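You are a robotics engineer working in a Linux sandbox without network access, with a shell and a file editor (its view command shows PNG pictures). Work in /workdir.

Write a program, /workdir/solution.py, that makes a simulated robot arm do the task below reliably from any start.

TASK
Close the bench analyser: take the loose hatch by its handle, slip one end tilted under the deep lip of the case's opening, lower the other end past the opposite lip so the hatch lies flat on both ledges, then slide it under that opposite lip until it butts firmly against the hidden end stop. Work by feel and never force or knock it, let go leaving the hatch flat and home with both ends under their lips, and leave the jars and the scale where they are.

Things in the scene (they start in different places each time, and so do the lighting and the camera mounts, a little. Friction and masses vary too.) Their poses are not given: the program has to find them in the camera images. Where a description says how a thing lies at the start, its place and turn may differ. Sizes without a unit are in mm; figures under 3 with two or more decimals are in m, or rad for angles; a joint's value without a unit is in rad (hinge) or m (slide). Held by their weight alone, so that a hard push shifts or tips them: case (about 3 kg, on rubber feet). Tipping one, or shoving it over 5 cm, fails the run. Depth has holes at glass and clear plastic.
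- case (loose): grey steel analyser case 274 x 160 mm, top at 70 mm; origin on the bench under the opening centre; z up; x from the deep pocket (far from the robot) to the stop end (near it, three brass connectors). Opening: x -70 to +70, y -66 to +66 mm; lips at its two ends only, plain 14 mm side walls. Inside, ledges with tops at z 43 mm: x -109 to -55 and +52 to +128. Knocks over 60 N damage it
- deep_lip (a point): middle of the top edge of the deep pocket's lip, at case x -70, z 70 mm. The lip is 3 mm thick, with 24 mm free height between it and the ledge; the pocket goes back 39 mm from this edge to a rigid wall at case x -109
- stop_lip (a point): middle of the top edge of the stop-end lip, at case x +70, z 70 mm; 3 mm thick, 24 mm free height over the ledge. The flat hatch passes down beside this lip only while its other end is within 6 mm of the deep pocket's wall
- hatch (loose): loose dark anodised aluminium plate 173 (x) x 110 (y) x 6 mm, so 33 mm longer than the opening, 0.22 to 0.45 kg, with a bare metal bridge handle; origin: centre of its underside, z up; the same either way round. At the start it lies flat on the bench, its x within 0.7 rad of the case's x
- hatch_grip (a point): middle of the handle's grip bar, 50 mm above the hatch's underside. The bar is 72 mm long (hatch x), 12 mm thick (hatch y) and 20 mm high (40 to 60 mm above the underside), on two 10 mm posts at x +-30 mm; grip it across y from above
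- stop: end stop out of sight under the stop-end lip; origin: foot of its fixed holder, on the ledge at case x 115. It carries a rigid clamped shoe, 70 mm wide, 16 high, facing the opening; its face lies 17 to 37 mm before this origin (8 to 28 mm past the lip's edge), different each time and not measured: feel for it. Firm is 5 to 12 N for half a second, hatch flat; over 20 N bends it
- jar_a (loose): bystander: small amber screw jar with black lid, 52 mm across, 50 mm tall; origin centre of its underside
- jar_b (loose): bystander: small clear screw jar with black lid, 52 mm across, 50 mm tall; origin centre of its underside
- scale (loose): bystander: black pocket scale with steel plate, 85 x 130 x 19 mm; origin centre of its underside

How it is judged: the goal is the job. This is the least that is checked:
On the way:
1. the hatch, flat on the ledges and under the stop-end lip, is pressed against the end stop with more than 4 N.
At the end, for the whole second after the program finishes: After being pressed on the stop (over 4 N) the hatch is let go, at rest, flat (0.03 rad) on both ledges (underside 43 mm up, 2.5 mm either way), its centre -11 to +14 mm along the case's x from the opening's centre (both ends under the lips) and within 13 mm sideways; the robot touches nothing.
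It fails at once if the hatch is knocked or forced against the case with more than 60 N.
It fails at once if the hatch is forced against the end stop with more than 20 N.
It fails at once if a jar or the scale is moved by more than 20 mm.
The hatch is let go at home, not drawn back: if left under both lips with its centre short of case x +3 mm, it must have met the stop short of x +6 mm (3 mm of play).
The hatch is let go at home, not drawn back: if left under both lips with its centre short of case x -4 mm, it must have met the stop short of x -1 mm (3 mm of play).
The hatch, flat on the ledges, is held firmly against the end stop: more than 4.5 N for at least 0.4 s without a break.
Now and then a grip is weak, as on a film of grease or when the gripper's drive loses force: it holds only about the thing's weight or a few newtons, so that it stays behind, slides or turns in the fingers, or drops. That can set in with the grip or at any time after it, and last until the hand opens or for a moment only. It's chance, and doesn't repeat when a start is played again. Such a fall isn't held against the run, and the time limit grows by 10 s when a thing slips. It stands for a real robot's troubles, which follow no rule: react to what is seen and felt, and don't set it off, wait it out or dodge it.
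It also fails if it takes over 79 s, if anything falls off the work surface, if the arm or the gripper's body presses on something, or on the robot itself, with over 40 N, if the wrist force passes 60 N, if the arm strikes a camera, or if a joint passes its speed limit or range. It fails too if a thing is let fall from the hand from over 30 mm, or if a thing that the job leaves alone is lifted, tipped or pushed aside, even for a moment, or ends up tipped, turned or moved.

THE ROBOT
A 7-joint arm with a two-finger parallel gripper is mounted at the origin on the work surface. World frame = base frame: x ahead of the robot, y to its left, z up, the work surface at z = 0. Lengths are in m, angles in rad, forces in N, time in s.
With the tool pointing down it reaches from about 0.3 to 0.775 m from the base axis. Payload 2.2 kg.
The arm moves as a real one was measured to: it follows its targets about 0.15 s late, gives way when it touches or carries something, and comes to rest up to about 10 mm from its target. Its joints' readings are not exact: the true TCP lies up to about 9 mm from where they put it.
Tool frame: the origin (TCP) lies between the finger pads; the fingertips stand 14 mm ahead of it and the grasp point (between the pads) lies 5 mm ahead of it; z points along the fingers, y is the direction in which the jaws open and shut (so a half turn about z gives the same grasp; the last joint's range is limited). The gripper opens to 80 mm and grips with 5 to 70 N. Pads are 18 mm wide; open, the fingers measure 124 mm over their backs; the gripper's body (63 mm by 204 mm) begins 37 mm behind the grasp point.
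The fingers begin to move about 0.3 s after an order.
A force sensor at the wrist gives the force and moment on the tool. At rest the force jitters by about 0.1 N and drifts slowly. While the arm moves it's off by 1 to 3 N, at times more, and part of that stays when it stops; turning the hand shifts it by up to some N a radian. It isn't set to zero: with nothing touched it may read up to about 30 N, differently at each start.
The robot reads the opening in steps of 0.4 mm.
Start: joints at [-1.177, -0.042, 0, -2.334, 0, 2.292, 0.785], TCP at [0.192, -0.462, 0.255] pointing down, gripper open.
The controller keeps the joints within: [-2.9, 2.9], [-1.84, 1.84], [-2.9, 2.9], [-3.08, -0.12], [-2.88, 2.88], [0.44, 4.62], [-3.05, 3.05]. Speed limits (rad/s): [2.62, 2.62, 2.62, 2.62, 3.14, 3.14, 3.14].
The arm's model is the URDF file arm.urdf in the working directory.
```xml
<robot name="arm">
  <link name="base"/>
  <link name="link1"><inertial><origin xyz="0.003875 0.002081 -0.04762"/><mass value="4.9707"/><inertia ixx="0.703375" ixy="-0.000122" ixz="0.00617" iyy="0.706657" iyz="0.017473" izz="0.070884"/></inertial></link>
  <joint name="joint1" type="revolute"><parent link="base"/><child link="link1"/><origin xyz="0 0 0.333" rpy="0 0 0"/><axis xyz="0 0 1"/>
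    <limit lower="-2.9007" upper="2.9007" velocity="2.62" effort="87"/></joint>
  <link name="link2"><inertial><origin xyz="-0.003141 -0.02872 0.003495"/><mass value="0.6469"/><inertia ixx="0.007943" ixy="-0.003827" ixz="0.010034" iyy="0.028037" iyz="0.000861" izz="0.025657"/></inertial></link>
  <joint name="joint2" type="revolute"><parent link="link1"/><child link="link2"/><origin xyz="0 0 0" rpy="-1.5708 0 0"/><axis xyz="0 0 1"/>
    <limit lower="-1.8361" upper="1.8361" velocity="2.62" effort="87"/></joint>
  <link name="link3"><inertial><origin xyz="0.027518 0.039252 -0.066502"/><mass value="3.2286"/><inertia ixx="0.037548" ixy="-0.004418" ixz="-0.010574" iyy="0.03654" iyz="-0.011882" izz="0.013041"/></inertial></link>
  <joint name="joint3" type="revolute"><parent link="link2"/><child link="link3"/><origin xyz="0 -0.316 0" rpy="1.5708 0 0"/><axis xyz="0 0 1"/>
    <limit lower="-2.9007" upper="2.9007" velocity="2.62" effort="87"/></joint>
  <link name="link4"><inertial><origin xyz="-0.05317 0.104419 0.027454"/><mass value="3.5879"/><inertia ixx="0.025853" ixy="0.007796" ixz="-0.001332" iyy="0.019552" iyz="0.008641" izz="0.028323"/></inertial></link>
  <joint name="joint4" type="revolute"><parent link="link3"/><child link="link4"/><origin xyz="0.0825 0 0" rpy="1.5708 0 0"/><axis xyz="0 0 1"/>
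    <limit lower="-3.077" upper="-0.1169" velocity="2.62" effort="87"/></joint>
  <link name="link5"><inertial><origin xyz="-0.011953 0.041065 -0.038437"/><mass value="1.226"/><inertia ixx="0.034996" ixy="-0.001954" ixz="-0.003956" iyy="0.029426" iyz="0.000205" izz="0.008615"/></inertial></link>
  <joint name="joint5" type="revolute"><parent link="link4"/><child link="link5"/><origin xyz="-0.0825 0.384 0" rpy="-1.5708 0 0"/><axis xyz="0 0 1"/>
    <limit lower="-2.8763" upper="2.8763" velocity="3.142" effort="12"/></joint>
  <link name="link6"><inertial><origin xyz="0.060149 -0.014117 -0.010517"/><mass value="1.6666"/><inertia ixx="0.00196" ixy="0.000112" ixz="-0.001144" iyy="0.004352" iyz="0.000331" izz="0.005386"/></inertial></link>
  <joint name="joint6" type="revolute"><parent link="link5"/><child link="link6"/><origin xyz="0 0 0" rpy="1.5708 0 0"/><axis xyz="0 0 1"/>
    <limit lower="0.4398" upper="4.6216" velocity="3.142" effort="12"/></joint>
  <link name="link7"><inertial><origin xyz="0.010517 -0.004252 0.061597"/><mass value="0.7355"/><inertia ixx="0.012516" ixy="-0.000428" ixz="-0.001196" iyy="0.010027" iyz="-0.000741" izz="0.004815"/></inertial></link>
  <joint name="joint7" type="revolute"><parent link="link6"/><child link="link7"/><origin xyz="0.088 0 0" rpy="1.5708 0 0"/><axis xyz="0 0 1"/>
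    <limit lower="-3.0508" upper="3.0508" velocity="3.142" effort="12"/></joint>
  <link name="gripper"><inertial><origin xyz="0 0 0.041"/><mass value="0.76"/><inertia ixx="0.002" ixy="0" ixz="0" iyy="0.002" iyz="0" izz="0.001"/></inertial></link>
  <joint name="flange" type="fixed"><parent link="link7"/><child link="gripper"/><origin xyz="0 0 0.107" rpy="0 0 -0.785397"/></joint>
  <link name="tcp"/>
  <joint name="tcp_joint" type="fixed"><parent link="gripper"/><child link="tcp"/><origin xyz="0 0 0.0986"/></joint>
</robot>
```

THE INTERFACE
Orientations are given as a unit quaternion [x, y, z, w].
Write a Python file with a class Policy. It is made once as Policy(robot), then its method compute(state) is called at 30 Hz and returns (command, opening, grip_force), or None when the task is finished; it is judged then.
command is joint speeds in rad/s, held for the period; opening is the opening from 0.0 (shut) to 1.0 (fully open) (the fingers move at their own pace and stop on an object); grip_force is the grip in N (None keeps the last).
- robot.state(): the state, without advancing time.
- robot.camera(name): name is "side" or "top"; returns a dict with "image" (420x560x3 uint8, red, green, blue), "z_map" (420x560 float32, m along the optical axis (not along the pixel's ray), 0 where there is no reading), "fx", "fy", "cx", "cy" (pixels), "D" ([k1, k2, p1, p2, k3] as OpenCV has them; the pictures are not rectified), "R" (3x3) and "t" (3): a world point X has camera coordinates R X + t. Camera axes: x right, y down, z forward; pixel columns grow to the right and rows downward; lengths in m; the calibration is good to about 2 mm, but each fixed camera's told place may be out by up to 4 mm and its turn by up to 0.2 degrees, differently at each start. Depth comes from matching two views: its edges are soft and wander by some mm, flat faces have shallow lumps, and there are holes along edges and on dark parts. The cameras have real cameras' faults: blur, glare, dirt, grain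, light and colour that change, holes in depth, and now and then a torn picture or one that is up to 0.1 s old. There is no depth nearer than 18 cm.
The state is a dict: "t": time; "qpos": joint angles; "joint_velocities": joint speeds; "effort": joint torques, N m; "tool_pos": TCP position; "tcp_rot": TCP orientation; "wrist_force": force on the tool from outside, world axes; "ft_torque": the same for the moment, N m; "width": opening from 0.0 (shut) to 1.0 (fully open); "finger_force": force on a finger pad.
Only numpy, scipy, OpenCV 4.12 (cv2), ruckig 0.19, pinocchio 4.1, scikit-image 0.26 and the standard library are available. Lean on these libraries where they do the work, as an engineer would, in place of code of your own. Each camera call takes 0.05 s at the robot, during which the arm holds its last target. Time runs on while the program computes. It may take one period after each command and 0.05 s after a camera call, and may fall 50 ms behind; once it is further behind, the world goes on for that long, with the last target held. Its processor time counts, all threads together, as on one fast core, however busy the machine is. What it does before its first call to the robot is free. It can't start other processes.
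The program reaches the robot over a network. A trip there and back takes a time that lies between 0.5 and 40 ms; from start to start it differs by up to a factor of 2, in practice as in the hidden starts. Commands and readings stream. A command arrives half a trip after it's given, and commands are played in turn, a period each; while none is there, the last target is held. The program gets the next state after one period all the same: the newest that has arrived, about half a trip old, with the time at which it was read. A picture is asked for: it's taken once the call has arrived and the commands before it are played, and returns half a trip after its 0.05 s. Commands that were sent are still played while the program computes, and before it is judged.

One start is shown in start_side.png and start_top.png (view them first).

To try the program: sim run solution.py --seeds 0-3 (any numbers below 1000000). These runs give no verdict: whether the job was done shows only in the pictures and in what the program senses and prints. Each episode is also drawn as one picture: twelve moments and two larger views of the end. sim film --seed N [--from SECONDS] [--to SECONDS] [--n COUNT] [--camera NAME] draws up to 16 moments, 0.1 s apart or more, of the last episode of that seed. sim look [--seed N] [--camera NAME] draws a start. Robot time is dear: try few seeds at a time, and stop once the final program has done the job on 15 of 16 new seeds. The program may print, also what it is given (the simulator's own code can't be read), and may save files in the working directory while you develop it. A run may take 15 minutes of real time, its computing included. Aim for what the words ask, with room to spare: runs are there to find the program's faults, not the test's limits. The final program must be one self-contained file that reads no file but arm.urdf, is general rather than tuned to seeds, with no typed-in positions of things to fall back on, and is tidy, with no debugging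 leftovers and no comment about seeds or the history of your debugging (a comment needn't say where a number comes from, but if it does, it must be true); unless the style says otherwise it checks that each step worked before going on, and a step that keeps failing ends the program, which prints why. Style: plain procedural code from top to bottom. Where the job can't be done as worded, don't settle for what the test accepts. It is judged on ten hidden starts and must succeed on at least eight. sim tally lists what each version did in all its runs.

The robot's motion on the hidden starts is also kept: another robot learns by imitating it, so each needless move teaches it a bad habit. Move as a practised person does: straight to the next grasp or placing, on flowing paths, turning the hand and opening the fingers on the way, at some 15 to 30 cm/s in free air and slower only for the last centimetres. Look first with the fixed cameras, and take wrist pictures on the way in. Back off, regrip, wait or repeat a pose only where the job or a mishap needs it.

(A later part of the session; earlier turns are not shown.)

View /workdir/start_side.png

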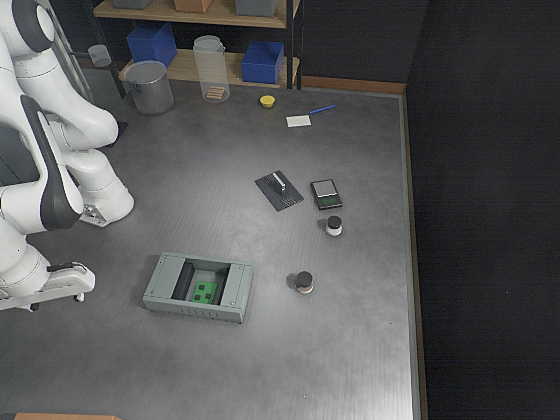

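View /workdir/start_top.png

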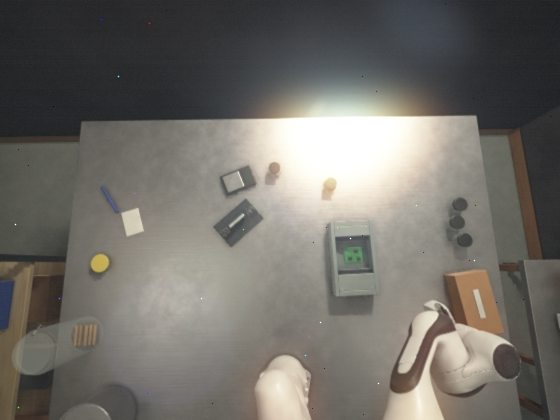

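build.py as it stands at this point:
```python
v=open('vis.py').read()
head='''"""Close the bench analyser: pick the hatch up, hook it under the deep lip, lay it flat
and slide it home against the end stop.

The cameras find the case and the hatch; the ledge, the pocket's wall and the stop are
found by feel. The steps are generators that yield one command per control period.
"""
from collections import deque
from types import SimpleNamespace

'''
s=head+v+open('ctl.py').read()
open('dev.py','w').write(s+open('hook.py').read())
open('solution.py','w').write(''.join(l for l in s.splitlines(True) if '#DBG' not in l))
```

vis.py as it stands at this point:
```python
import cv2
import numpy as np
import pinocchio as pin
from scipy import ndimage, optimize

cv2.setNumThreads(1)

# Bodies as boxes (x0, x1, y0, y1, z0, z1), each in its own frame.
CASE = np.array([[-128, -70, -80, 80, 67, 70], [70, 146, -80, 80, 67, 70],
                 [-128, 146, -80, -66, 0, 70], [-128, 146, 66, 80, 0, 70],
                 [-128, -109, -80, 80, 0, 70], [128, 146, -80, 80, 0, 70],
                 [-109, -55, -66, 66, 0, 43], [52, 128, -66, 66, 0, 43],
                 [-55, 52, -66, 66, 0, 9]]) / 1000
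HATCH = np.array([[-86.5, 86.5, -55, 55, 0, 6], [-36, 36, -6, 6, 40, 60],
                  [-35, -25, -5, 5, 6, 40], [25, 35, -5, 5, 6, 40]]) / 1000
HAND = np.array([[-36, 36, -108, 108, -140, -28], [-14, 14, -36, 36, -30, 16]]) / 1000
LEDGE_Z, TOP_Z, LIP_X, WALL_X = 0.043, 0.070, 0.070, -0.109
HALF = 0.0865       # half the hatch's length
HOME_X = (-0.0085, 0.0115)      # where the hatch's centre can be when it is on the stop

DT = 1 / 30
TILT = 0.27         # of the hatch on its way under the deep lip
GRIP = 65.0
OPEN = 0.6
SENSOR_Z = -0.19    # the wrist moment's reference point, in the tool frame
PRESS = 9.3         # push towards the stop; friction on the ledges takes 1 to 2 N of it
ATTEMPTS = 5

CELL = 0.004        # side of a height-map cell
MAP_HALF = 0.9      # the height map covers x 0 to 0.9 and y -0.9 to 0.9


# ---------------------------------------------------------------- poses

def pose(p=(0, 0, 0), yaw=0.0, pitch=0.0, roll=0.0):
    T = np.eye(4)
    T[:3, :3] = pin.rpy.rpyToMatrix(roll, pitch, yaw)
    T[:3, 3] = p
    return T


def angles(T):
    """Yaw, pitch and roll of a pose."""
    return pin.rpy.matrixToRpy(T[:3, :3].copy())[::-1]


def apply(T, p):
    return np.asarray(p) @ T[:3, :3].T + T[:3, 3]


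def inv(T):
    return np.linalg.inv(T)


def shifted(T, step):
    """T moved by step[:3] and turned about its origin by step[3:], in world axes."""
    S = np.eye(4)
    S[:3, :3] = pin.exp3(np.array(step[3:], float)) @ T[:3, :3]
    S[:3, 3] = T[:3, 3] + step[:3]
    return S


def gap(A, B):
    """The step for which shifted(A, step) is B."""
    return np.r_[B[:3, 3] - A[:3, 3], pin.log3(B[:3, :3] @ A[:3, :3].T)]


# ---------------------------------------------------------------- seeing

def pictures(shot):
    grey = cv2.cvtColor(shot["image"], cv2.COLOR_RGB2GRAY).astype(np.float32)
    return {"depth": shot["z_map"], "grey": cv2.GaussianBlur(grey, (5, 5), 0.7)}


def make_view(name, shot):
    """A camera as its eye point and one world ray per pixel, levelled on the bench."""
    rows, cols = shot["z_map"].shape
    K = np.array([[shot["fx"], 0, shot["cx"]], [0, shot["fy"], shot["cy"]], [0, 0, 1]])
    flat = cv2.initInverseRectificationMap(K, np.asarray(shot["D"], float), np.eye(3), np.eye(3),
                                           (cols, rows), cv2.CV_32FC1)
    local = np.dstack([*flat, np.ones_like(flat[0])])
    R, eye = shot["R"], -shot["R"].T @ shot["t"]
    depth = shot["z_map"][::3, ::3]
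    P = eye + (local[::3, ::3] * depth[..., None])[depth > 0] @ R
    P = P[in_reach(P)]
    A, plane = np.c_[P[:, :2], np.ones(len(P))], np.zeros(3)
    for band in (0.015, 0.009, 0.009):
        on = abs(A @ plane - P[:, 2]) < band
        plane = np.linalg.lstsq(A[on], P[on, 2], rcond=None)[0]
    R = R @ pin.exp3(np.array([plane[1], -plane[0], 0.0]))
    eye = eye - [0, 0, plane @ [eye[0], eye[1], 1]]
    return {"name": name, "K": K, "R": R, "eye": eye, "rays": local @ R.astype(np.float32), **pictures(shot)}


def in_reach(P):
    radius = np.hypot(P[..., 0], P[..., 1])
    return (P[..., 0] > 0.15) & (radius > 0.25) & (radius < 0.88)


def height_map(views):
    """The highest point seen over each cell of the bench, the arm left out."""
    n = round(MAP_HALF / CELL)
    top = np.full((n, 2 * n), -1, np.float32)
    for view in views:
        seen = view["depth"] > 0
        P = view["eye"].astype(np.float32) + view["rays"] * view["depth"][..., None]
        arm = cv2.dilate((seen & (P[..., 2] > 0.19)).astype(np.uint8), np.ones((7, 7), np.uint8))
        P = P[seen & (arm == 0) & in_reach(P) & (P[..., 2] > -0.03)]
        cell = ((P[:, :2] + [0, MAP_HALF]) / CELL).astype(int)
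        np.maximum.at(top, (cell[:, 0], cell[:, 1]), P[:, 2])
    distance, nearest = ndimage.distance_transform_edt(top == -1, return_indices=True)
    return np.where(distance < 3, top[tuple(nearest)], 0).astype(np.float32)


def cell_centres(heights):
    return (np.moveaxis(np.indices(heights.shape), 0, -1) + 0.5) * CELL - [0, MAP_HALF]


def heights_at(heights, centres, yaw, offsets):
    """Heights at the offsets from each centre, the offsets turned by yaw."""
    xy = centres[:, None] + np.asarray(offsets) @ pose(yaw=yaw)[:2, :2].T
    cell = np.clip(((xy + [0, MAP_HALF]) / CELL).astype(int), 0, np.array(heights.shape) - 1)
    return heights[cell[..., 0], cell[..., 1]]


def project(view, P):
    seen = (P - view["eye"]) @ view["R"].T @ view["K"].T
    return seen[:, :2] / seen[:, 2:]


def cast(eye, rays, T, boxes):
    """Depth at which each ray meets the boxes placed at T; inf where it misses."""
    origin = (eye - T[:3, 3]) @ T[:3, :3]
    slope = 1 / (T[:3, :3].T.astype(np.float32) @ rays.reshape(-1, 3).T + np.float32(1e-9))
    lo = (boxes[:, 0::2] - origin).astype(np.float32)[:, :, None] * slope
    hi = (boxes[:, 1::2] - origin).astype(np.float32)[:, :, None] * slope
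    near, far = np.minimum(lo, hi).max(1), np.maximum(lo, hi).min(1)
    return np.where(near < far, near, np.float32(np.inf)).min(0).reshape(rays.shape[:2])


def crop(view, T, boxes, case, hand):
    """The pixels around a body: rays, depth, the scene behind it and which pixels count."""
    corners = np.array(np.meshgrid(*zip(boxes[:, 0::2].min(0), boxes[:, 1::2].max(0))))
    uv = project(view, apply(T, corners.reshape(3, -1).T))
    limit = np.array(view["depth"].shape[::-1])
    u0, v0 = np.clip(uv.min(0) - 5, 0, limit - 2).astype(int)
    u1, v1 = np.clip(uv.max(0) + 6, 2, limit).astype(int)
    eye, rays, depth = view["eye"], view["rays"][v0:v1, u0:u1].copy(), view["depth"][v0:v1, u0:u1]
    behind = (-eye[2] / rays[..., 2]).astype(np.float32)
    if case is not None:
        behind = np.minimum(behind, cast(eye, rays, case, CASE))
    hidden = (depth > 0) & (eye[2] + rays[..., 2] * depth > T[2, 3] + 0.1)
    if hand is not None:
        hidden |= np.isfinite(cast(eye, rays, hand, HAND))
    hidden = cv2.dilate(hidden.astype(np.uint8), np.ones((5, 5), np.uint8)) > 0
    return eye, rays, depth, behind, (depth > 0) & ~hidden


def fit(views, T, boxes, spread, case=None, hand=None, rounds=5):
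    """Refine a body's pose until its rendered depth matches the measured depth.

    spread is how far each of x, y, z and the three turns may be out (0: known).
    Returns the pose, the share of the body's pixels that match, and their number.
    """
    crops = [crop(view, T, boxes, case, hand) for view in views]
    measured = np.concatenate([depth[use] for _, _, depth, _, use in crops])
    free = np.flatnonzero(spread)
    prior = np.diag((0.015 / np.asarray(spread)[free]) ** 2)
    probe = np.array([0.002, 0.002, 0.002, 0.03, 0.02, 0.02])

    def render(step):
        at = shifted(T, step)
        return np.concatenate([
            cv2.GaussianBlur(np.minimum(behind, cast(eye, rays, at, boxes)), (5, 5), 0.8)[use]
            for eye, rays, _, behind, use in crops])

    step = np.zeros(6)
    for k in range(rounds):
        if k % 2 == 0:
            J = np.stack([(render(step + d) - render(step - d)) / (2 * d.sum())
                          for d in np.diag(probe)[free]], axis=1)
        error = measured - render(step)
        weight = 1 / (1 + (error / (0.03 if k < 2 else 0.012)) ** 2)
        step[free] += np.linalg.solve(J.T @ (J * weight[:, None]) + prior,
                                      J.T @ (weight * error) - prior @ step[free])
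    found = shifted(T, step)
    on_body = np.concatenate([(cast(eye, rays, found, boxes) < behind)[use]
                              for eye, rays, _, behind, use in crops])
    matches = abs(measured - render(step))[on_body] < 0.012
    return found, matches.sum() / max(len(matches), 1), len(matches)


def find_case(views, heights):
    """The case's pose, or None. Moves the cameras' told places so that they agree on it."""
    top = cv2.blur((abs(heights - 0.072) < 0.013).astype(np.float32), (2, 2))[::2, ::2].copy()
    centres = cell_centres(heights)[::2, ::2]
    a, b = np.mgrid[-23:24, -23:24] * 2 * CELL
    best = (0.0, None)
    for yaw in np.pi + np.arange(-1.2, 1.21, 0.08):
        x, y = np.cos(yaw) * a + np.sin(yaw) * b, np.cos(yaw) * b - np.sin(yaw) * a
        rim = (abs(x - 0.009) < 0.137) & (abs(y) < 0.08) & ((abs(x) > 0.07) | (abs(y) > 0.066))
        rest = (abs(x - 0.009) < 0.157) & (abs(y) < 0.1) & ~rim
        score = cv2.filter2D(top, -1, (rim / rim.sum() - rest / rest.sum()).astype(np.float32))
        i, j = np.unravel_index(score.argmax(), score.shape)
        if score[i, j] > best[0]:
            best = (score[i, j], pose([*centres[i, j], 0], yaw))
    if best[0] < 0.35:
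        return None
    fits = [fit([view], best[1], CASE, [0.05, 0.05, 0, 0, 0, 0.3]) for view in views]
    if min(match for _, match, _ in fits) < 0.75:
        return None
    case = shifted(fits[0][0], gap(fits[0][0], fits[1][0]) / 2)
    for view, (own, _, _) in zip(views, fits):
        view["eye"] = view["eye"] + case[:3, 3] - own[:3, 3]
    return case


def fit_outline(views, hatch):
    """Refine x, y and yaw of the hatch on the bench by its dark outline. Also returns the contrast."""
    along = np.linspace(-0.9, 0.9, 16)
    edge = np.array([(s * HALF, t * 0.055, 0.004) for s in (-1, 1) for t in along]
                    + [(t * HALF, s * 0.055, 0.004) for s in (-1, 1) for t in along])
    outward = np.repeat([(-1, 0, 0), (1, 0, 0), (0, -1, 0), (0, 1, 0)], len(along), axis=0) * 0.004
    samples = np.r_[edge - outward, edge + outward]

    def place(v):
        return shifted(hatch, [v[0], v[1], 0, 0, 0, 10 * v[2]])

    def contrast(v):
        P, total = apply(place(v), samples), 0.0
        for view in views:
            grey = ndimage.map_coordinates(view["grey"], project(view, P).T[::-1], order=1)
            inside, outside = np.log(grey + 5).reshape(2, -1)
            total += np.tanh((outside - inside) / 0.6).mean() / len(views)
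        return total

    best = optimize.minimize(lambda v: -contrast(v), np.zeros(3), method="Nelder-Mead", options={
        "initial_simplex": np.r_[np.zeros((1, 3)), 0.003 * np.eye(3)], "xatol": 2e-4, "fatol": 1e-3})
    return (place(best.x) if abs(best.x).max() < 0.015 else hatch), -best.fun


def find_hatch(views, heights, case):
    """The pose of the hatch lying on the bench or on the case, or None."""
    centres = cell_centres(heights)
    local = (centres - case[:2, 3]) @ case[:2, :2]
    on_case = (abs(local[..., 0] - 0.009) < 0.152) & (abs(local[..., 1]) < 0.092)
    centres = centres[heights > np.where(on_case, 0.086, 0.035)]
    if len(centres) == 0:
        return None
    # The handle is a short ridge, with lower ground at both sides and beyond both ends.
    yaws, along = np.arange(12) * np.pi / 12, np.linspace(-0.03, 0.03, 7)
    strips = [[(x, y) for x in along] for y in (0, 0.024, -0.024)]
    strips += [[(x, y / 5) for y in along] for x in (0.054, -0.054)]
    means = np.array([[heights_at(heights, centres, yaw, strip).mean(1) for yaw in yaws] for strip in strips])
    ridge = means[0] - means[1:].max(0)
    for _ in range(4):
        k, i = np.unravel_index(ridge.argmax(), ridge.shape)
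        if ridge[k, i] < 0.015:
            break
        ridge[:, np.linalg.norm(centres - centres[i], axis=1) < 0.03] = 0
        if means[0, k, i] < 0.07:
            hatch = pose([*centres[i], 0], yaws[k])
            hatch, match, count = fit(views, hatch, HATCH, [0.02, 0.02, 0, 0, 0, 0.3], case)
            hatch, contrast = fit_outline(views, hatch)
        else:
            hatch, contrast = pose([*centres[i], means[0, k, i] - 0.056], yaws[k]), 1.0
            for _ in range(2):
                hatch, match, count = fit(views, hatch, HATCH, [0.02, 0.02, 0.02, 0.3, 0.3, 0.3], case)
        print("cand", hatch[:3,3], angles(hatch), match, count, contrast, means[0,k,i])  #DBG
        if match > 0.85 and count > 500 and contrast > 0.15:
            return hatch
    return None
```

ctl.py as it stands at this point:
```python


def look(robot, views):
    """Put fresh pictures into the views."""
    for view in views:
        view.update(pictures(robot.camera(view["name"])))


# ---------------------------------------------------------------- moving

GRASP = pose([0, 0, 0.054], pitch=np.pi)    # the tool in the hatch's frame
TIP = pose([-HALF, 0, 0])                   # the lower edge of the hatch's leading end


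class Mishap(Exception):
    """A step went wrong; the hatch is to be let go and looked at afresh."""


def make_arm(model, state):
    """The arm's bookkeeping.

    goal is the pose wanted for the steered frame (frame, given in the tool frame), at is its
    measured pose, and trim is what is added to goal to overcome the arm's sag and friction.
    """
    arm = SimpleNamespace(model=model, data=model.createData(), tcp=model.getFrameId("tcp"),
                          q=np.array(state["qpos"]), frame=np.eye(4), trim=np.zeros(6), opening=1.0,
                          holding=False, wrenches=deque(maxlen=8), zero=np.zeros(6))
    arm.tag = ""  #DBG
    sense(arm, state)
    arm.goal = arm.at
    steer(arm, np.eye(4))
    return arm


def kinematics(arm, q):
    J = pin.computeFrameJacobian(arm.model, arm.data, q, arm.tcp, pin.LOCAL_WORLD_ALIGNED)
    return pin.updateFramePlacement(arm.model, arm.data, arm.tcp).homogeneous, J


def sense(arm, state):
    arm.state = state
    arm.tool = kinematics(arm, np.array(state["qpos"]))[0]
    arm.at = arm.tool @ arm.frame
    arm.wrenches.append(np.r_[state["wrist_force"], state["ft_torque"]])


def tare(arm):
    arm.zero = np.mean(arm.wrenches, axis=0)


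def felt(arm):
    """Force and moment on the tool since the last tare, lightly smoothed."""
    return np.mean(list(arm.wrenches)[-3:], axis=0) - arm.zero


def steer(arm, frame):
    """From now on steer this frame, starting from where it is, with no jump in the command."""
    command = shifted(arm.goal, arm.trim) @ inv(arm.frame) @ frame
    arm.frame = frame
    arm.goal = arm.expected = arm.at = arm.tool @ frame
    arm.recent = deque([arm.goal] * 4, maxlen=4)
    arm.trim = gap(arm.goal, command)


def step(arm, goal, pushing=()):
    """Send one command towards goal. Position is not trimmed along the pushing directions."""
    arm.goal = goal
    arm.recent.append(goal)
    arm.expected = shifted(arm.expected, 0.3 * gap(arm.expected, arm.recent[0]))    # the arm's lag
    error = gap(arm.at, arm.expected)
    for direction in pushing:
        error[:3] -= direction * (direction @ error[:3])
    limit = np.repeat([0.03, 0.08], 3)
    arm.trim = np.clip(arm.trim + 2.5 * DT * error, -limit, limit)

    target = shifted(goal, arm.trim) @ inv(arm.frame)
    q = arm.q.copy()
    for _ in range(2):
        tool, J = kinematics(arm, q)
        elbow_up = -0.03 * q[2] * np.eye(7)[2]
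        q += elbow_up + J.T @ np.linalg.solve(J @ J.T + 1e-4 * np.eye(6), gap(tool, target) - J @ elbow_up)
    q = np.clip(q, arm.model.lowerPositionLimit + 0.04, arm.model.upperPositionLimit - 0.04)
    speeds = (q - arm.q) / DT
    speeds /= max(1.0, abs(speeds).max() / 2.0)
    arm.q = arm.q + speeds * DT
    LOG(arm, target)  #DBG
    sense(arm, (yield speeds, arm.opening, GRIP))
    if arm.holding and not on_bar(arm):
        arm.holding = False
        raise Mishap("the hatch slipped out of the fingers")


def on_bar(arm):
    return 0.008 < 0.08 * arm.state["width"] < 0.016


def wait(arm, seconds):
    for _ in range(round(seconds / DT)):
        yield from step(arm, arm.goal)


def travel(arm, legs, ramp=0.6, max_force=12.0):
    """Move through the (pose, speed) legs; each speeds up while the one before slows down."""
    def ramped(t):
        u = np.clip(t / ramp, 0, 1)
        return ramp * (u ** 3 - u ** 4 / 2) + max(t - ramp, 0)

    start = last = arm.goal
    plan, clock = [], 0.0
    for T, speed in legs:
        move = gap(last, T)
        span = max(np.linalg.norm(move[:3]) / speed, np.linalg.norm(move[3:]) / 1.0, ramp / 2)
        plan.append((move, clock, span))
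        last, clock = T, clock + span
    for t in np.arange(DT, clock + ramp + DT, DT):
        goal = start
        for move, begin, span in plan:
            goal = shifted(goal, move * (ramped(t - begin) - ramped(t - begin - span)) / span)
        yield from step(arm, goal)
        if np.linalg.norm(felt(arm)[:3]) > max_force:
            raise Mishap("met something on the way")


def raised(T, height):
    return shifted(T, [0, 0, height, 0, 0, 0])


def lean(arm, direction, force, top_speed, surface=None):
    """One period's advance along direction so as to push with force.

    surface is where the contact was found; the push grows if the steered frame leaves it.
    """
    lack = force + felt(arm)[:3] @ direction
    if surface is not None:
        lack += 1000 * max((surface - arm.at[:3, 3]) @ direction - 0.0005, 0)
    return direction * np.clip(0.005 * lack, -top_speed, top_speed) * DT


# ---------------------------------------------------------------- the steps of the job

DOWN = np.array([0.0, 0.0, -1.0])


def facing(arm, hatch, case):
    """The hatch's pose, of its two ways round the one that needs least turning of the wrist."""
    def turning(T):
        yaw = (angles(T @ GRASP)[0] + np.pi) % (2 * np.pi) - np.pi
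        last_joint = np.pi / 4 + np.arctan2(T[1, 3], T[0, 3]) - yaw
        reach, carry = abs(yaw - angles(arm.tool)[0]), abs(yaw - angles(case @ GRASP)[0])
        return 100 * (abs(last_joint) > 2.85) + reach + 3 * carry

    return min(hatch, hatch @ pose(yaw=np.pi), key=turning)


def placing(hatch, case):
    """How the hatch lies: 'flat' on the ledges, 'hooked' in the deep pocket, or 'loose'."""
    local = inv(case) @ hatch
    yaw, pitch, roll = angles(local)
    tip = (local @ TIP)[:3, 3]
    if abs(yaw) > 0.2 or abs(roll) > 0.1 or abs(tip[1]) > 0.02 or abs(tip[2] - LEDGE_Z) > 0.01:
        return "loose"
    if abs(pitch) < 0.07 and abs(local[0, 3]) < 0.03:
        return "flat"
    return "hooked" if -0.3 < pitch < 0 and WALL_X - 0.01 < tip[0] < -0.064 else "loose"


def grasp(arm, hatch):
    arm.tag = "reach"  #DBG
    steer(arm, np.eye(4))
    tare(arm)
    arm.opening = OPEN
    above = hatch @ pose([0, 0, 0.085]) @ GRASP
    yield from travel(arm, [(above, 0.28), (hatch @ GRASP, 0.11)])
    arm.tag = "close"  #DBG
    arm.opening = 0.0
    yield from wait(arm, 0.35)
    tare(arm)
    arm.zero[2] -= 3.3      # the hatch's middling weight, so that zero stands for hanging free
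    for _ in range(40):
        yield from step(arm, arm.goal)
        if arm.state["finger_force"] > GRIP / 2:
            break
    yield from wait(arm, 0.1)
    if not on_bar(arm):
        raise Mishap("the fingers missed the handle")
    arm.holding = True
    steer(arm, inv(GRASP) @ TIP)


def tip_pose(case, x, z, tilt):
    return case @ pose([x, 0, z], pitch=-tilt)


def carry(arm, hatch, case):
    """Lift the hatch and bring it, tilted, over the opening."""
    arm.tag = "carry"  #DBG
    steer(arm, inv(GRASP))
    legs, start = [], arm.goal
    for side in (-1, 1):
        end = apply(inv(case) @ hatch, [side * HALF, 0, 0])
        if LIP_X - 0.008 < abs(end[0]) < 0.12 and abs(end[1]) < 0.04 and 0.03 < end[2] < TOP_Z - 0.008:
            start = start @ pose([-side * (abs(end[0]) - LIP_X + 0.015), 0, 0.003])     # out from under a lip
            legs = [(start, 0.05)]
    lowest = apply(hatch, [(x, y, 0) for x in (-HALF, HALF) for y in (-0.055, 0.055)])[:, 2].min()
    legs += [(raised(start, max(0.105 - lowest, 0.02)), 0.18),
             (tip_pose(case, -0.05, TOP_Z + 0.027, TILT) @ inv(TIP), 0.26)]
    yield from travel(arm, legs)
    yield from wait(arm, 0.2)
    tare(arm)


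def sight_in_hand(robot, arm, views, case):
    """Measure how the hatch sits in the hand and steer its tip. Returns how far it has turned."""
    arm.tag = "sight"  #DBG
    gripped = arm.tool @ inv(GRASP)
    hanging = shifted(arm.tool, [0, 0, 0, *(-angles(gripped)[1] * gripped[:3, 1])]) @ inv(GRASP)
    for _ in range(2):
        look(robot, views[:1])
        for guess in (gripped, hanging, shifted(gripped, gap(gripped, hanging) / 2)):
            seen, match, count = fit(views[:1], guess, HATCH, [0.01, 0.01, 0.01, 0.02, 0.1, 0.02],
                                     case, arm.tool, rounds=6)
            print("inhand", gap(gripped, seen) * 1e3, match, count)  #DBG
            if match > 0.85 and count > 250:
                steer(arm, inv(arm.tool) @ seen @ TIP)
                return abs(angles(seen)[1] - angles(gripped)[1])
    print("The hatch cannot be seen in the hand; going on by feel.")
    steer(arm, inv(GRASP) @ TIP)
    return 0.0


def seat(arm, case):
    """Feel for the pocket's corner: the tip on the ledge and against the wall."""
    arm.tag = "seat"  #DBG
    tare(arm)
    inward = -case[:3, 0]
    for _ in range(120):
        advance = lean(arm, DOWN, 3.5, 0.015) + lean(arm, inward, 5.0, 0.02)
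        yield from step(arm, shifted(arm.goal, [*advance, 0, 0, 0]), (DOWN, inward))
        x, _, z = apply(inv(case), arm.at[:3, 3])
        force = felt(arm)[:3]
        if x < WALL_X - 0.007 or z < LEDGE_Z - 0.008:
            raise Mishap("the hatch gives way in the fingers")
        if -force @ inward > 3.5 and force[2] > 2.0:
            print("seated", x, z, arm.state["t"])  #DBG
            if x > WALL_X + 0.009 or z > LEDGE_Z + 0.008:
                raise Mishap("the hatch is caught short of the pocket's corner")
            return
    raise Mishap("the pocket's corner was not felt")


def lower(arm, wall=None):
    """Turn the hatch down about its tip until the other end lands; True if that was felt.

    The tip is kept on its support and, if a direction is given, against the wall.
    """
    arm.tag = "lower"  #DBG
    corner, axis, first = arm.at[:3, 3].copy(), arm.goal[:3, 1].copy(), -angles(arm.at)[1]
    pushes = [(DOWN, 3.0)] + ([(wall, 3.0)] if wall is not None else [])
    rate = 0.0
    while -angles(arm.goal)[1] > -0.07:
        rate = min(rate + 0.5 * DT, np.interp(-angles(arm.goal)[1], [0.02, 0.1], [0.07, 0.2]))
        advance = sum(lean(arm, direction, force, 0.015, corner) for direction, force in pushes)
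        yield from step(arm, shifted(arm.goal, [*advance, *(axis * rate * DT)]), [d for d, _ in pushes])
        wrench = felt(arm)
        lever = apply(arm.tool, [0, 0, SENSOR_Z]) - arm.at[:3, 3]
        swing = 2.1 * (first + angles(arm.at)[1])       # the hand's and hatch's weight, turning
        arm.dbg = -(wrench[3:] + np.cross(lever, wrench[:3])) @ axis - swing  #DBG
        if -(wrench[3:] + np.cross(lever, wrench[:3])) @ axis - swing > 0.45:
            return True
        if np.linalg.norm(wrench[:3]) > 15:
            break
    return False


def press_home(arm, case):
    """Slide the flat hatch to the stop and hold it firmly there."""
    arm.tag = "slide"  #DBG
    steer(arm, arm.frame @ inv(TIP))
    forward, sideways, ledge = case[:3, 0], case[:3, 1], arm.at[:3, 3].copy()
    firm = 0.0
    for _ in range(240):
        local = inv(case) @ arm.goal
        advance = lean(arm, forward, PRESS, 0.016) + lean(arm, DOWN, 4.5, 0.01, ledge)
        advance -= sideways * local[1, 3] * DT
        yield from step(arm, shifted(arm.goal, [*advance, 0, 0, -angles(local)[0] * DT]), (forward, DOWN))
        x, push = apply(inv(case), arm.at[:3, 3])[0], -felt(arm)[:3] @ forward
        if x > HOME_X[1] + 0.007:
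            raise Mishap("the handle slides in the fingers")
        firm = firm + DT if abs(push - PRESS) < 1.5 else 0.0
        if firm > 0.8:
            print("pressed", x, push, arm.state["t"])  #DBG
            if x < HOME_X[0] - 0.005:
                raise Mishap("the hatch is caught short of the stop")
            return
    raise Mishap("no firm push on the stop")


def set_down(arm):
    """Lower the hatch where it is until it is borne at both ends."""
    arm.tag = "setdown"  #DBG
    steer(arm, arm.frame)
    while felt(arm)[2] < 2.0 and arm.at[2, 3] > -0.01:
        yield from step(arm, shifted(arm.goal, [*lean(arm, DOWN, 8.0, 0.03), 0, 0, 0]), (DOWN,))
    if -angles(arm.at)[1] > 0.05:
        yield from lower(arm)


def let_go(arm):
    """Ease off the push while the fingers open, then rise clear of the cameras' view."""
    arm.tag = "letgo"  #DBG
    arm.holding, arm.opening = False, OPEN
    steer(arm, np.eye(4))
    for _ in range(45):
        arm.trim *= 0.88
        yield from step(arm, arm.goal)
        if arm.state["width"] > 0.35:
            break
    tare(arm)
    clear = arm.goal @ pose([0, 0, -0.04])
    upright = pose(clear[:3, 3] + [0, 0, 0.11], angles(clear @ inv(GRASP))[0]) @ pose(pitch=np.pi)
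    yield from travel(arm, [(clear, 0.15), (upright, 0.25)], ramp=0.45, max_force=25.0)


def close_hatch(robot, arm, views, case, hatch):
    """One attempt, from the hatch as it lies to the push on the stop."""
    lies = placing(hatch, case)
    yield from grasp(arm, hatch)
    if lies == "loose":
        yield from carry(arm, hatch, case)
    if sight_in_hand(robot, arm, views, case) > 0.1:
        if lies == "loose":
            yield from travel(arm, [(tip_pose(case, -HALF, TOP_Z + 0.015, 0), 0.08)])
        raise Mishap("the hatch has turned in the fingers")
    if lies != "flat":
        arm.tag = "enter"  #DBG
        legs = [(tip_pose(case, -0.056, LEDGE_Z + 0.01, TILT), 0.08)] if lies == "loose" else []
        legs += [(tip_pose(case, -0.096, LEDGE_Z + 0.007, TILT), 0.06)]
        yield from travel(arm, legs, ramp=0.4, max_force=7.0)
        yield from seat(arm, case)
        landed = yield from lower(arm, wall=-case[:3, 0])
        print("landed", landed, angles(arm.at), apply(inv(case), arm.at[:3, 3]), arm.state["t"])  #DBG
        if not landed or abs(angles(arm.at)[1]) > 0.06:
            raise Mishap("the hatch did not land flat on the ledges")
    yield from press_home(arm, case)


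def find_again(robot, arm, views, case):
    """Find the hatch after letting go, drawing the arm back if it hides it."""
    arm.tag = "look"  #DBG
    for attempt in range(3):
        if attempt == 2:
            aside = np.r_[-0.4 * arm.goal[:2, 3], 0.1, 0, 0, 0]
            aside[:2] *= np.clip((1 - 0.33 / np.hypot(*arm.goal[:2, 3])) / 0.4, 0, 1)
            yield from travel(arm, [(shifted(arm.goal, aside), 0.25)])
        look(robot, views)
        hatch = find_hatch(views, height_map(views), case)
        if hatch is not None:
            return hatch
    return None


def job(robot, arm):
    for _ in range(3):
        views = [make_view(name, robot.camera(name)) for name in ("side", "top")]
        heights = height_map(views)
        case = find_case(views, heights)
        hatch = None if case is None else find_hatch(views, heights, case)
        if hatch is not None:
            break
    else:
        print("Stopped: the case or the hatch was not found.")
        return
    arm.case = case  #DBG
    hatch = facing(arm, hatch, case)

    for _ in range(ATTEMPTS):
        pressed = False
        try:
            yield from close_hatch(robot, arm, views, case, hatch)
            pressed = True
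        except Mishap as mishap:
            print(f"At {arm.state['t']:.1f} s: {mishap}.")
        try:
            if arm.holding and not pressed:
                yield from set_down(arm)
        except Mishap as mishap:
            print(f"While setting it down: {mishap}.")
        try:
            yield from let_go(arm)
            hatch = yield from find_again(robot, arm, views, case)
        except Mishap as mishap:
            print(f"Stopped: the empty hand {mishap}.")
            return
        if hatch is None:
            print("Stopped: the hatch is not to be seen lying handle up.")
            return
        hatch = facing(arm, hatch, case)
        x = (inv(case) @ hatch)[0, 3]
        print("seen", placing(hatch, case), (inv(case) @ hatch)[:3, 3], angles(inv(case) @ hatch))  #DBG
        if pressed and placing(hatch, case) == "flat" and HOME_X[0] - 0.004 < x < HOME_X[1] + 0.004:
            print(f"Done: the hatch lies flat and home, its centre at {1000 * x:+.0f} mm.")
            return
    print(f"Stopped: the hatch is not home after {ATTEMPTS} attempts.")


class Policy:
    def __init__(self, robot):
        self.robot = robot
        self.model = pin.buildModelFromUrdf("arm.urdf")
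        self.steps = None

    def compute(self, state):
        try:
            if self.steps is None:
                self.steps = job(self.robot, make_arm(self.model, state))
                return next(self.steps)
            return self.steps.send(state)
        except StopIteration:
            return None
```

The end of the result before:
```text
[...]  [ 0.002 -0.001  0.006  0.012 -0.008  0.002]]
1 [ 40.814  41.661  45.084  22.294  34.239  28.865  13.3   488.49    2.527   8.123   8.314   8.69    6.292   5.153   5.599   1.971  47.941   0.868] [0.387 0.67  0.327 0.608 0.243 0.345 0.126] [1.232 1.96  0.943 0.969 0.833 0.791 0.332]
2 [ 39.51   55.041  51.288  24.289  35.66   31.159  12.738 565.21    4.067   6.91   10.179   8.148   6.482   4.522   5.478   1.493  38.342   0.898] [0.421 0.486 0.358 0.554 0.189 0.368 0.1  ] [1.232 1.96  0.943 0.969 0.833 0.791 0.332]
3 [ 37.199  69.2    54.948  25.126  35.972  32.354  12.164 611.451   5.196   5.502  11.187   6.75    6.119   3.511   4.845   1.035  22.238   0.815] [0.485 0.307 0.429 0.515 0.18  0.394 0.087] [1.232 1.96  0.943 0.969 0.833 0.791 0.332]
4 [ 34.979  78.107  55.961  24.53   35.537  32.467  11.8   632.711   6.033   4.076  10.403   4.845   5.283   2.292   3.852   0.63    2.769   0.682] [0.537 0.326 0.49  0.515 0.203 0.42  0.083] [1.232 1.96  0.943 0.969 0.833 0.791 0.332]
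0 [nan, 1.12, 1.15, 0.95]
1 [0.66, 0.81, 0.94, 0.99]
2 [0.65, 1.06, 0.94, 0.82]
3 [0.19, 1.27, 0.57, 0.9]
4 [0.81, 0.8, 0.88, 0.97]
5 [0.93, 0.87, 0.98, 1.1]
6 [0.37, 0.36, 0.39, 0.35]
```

```bash
cd /workdir; python3 - <<'E'
s=open('vis.py').read()
def rep(a,b):
    global s
    assert s.count(a)==1,(a,s.count(a));s=s.replace(a,b)
rep('''SENSOR_Z = -0.19    # the wrist moment's reference point, in the tool frame
''','')
rep('''ATTEMPTS = 5
''','''ATTEMPTS = 5

# The arm, as identified from its logged torques and wrist readings.
JOINT_STIFFNESS = np.diag([40.0, 50, 50, 25, 35, 30, 12])
TOOL_STIFFNESS = np.diag([600.0, 600, 600, 8, 8, 8])
JOINT_FRICTION = np.array([1.1, 0.9, 0.95, 0.9, 0.85, 0.95, 0.37])
SENSOR_Z = -0.19    # the wrist moment's reference point, in the tool frame
HANGING_MOMENT = 2.1    # weight of hand and hatch times its distance from that point
''')
rep("[on_body] < 0.012","[on_body] < 0.015")
open('vis.py','w').write(s)
s=open('ctl.py').read()
rep('''q=np.array(state["qpos"]), frame=np.eye(4), trim=np.zeros(6), opening=1.0,
                          holding=False, wrenches=deque(maxlen=8), zero=np.zeros(6))''',
'''q=np.array(state["qpos"]), sent=np.array(state["qpos"]), sliding=np.zeros(7),
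                          lead=np.zeros(7), frame=np.eye(4), trim=np.zeros(6), opening=1.0,
                          holding=False, wrenches=deque(maxlen=8), zero=np.zeros(6))''')
rep('''    arm.wrenches.append(np.r_[state["wrist_force"], state["ft_torque"]])
''','''    moment = state["ft_torque"] - HANGING_MOMENT * np.cross(arm.tool[:3, 2], DOWN)
    arm.wrenches.append(np.r_[state["wrist_force"], moment])
''')
rep('''DOWN = np.array([0.0, 0.0, -1.0])


def facing''','''def facing''')
rep('''leading end

''','''leading end
DOWN = np.array([0.0, 0.0, -1.0])

''')
rep('''    """Force and moment on the tool since the last tare, lightly smoothed."""
    return np.mean(list(arm.wrenches)[-3:], axis=0) - arm.zero
''','''    """Force, and moment about the steered frame, since the last tare; lightly smoothed."""
    force, moment = (np.mean(list(arm.wrenches)[-3:], axis=0) - arm.zero).reshape(2, 3)
    return np.r_[force, moment + np.cross(apply(arm.tool, [0, 0, SENSOR_Z]) - arm.at[:3, 3], force)]
''')
a=s.index('def step(');b=s.index('    if arm.holding and not on_bar')
s=s[:a]+'''def step(arm, goal, pushing=()):
    """Send one command towards goal. Position is not trimmed along the pushing directions."""
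    tool, J = kinematics(arm, arm.q)
    softness = np.linalg.inv(JOINT_STIFFNESS + J.T @ TOOL_STIFFNESS @ J)

    # Lead each joint, the way it is meant to turn, by most of what its friction holds it back.
    meant = np.linalg.pinv(J) @ gap(arm.goal @ inv(arm.frame), goal @ inv(arm.frame))
    arm.sliding = np.clip(arm.sliding + meant / 0.002, -1, 1)
    arm.lead += 0.35 * (softness @ (0.75 * JOINT_FRICTION * arm.sliding) - arm.lead)

    # Trim away the remaining error, allowing for the arm's usual lag.
    arm.goal = goal
    arm.recent.append(goal)
    arm.expected = shifted(arm.expected, 0.3 * gap(arm.expected, arm.recent[0]))
    error = gap(arm.at, arm.expected)
    for direction in pushing:
        error[:3] -= direction * (direction @ error[:3])
    limit = np.repeat([0.03, 0.1], 3)
    arm.trim = np.clip(arm.trim + 2.0 * DT * error, -limit, limit)

    target = shifted(goal, arm.trim) @ inv(arm.frame)
    elbow_up = -0.03 * arm.q[2] * np.eye(7)[2]
    q = arm.q + elbow_up + J.T @ np.linalg.solve(J @ J.T + 1e-4 * np.eye(6), gap(tool, target) - J @ elbow_up)
    arm.q = np.clip(q, arm.model.lowerPositionLimit + 0.08, arm.model.upperPositionLimit - 0.08)
    speeds = (arm.q + arm.lead - arm.sent) / DT
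    speeds /= max(1.0, abs(speeds).max() / 2.0)
    arm.sent = arm.sent + speeds * DT
    LOG(arm, target)  #DBG
    before = felt(arm)[:3]
    sense(arm, (yield speeds, arm.opening, GRIP))

    # A push also bends the soft arm sideways and tips the hand: trim that out as it builds up.
    for direction in pushing:
        lever = arm.at[:3, 3] - arm.tool[:3, 3]
        bend = J @ softness @ J.T @ np.r_[direction, np.cross(lever, direction)]
        bend[:3] += np.cross(bend[3:], lever)
        bend[:3] -= direction * (direction @ bend[:3])
        arm.trim += bend * (direction @ (before - felt(arm)[:3]))
'''+s[b:]
a=s.index('def placing');b=s.index('def tip_pose')
s=s[:a]+'''def placing(hatch, case):
    """How the hatch lies: 'flat' on the ledges, 'hooked' in the deep pocket, or 'loose'."""
    local = inv(case) @ hatch
    yaw, pitch, roll = angles(local)
    tip = (local @ TIP)[:3, 3]
    if abs(yaw) > 0.2 or abs(roll) > 0.12 or abs(local[1, 3]) > 0.02 or abs(tip[2] - LEDGE_Z) > 0.012:
        return "loose"
    if abs(pitch) < 0.08 and abs(local[0, 3]) < 0.03 and local[2, 3] < LEDGE_Z + 0.007:
        return "flat"
    return "hooked" if -0.3 < pitch < 0 and WALL_X - 0.01 < tip[0] < -0.064 else "loose"


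def grasp(arm, hatch):
    arm.tag = "reach"  #DBG
    steer(arm, np.eye(4))
    tare(arm)
    arm.opening = OPEN
    above = hatch @ pose([0, 0, 0.085]) @ GRASP
    yield from travel(arm, [(above, 0.27), (hatch @ GRASP, 0.11)])
    arm.tag = "close"  #DBG
    for _ in range(2):
        arm.opening = 0.0
        yield from wait(arm, 0.35)
        tare(arm)
        arm.zero[2] -= 3.3      # a middling hatch's weight, so that zero stands for hanging free
        for _ in range(25):
            yield from step(arm, arm.goal)
            if arm.state["finger_force"] > GRIP / 2:
                break
        yield from wait(arm, 0.1)
        if not on_bar(arm):
            raise Mishap("the fingers missed the handle")
        if arm.state["finger_force"] > GRIP / 2:
            arm.holding, arm.tip = True, inv(GRASP) @ TIP
            return
        arm.opening = OPEN / 2
        yield from wait(arm, 0.6)
    raise Mishap("the grip is weak")


'''+s[b:]
a=s.index('def sight_in_hand');b=s.index('def seat')
s=s[:a]+'''def sight_in_hand(robot, arm, side, case):
    """Measure where the held hatch's tip is. Returns how far the hatch has turned in the fingers."""
    arm.tag = "sight"  #DBG
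    gripped = arm.tool @ inv(GRASP)
    guesses = [arm.tool @ pose(pitch=swing) @ inv(GRASP) for swing in (0, TILT, TILT / 2)]
    for _ in range(2):
        look(robot, [side])
        for guess in guesses:
            seen, match, count = fit([side], guess, HATCH, [0.01, 0.01, 0.01, 0.02, 0.1, 0.02], case, arm.tool)
            print("inhand", gap(gripped, seen) * 1e3, match, count)  #DBG
            if match > 0.85 and count > 250:
                turned = abs(angles(seen)[1] - angles(gripped)[1])
                if turned < 0.06:       # then the joints tell its turn better than the camera does
                    guess = shifted(gripped, [*gap(gripped, seen)[:3], 0, 0, 0])
                    seen = fit([side], guess, HATCH, [0.01] * 6, case, arm.tool, rounds=4)[0]
                    print("inhand2", gap(gripped, seen) * 1e3)  #DBG
                arm.tip = inv(arm.tool) @ seen @ TIP
                return turned
    print("The hatch cannot be seen in the hand; going on by feel.")
    return 0.0


'''+s[b:]
a=s.index('    corner, axis, first');b=s.index('def press_home')
s=s[:a]+'''    corner, axis = arm.at[:3, 3].copy(), arm.goal[:3, 1].copy()
    pushes = [(DOWN, 3.0)] + ([(wall, 3.0)] if wall is not None else [])
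    rate = 0.0
    while angles(arm.goal)[1] < 0.07 and np.linalg.norm(felt(arm)[:3]) < 18:
        rate = min(rate + 0.5 * DT, np.interp(angles(arm.goal)[1], [-0.1, -0.02], [0.2, 0.06]))
        advance = sum(lean(arm, direction, force, 0.02, corner) for direction, force in pushes)
        yield from step(arm, shifted(arm.goal, [*advance, *(axis * rate * DT)]), [d for d, _ in pushes])
        if -felt(arm)[3:] @ axis > 0.4:
            return True
    return False


'''+s[b:]
rep('''    steer(arm, arm.frame @ inv(TIP))
    forward, sideways, ledge = case[:3, 0], case[:3, 1], arm.at[:3, 3].copy()
''','''    steer(arm, arm.tip @ inv(TIP))
    forward, sideways, ledge = case[:3, 0], case[:3, 1], arm.at[:3, 3].copy()
    flat = angles(arm.at)[1] - 0.005
''')
rep('''lean(arm, DOWN, 4.5, 0.01, ledge)
        advance -= sideways * local[1, 3] * DT
        yield from step(arm, shifted(arm.goal, [*advance, 0, 0, -angles(local)[0] * DT]), (forward, DOWN))
''','''lean(arm, DOWN, 6.0, 0.01, ledge)
        advance -= sideways * local[1, 3] * DT
        # Yield in pitch to whichever end bears more, so that both stay on their ledges.
        yaw, pitch, _ = angles(local)
        turn = 4 * sideways * (flat + 0.035 * (felt(arm)[3:] @ sideways) - pitch) + DOWN * yaw
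        yield from step(arm, shifted(arm.goal, [*advance, *(turn * DT)]), (forward, DOWN))
''')
rep("steer(arm, arm.frame)","steer(arm, arm.tip)")
a=s.index('def let_go');b=s.index('def job')
s=s[:a]+'''def let_go(arm):
    """Ease off any push while the fingers open, then rise out of the side camera's way."""
    arm.tag = "letgo"  #DBG
    arm.holding, arm.opening = False, OPEN
    steer(arm, np.eye(4))
    for _ in range(45):
        if not 0.05 < arm.state["width"] < 0.35:
            break
        arm.trim *= 0.88
        yield from step(arm, arm.goal)
    tare(arm)
    clear = arm.goal @ pose([0, 0, -0.04])
    upright = pose([*clear[:2, 3], max(clear[2, 3], 0.26)], angles(clear)[0], roll=np.pi)
    yield from travel(arm, [(clear, 0.15), (upright, 0.25)], ramp=0.45, max_force=25.0)


def close_hatch(robot, arm, views, case, hatch):
    """One attempt, from the hatch as it lies to the push on the stop."""
    lies = placing(hatch, case)
    if lies == "loose":
        yield from grasp(arm, hatch)
        yield from carry(arm, hatch, case)
        turned = sight_in_hand(robot, arm, views[0], case)
        steer(arm, arm.tip)
        if turned > 0.1:
            yield from travel(arm, [(tip_pose(case, -HALF, TOP_Z + 0.015, 0), 0.08)])
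            raise Mishap("the hatch has turned in the fingers")
    else:
        local = inv(case) @ hatch
        hatch = case @ pose(local[:3, 3], pitch=angles(local)[1] if lies == "hooked" else 0.0)
        yield from grasp(arm, hatch)
        arm.tip = inv(arm.tool) @ hatch @ TIP
        steer(arm, arm.tip)
    if lies != "flat":
        arm.tag = "enter"  #DBG
        legs = [(tip_pose(case, -0.056, LEDGE_Z + 0.009, TILT), 0.08)] if lies == "loose" else []
        legs += [(tip_pose(case, -0.096, LEDGE_Z + 0.006, TILT), 0.05)]
        yield from travel(arm, legs, ramp=0.5, max_force=8.0 if lies == "loose" else 12.0)
        yield from seat(arm, case)
        landed = yield from lower(arm, wall=-case[:3, 0])
        print("landed", landed, angles(arm.at), apply(inv(case), arm.at[:3, 3]), arm.state["t"])  #DBG
        if not landed or abs(angles(arm.at)[1]) > 0.07:
            raise Mishap("the hatch did not land flat on the ledges")
    yield from press_home(arm, case)


def find_again(robot, arm, views, case):
    """Find the hatch after letting go, drawing the arm back if it stays hidden."""
    arm.tag = "look"  #DBG
    for attempt in range(4):
        if attempt == 2:
            back = arm.goal.copy()
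            back[:3, 3] = [*(0.33 * back[:2, 3] / np.hypot(*back[:2, 3])), 0.35]
            yield from travel(arm, [(back, 0.25)])
        look(robot, views)
        hatch = find_hatch(views, height_map(views), case)
        if hatch is not None:
            return hatch
    return None


'''+s[b:]
open('ctl.py','w').write(s)
E
python3 build.py; rm data/r_*; sim run dev.py --seeds 3,5,6 | grep -v cand
```

```text
seed 3: ran (20.8 s, 0.24 s of it while the program computed)
  peaks (forces smoothed over 0.04 s; joint_speed as a share of its limit): {'wrist_N': 12.34, 'joint_speed': 0.38}
  printed:
    inhand [ -6.3703   3.7117   1.9894 -14.5745  20.2706  14.331 ] 0.8952569169960475 506
    inhand2 [-8.4996  3.664   3.249  -2.0224  7.3034  7.1011]
    seated -0.10490894670385709 0.045058411063706505 10.2917
    landed True [-3.0962  0.0126 -0.0007] [-0.1079  0.0004  0.0448] 12.6917
    pressed 0.007878205091860102 9.242578041380499 17.5583
    seen flat [0.0058 0.0013 0.0434] [-0.0642  0.0011 -0.0055]
    Done: the hatch lies flat and home, its centre at +6 mm.
    /workdir/data/r_0.52_0.27.pkl
seed 5: ran (19.47 s, 0.24 s of it while the program computed)
  peaks (forces smoothed over 0.04 s; joint_speed as a share of its limit): {'wrist_N': 11.51, 'joint_speed': 0.24}
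  printed:
    inhand [-1.9245 -0.1101  1.0365 17.4584 26.9641  0.0329] 0.923679060665362 511
    inhand2 [-2.2419 -0.2294  1.3472 13.9431 21.212  -0.2586]
    seated -0.10798954490033652 0.04270192869095234 10.0
    landed True [ 3.0384 -0.0042  0.0003] [-0.111   0.0009  0.0428] 12.1
    pressed 0.009566862298816481 10.086349444805622 16.2333
    seen flat [0.0092 0.0017 0.042 ] [-0.0587  0.0177  0.0068]
    Done: the hatch lies flat and home, its centre at +9 mm.
    /workdir/data/r_0.43_0.26.pkl
seed 6: ran (21.75 s, 0.23 s of it while the program computed)
  peaks (forces smoothed over 0.04 s; joint_speed as a share of its limit): {'wrist_N': 11.74, 'joint_speed': 0.4}
  printed:
    inhand [ 2.6309  7.2649 -1.4608 24.3335 27.3858 20.0594] 0.9315068493150684 730
    inhand2 [ 2.8515  8.129  -0.9403  2.0215 28.614  23.9918]
    seated -0.1075259184460653 0.042934900699306805 11.7833
    landed True [ 3.0789 -0.0091  0.0007] [-0.1109 -0.0002  0.0428] 13.75
    pressed 0.0019796636473672358 9.285444915461154 18.5167
    seen flat [ 0.0027 -0.      0.0431] [0.0057 0.0092 0.0043]
    Done: the hatch lies flat and home, its centre at +3 mm.
    /workdir/data/r_0.57_-0.21.pkl
seed 3 drawn, picture: /workdir/pics/film_25_3.png
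seed 5 drawn, picture: /workdir/pics/film_25_5.png
seed 6 drawn, picture: /workdir/pics/film_25_6.png
3 run
```

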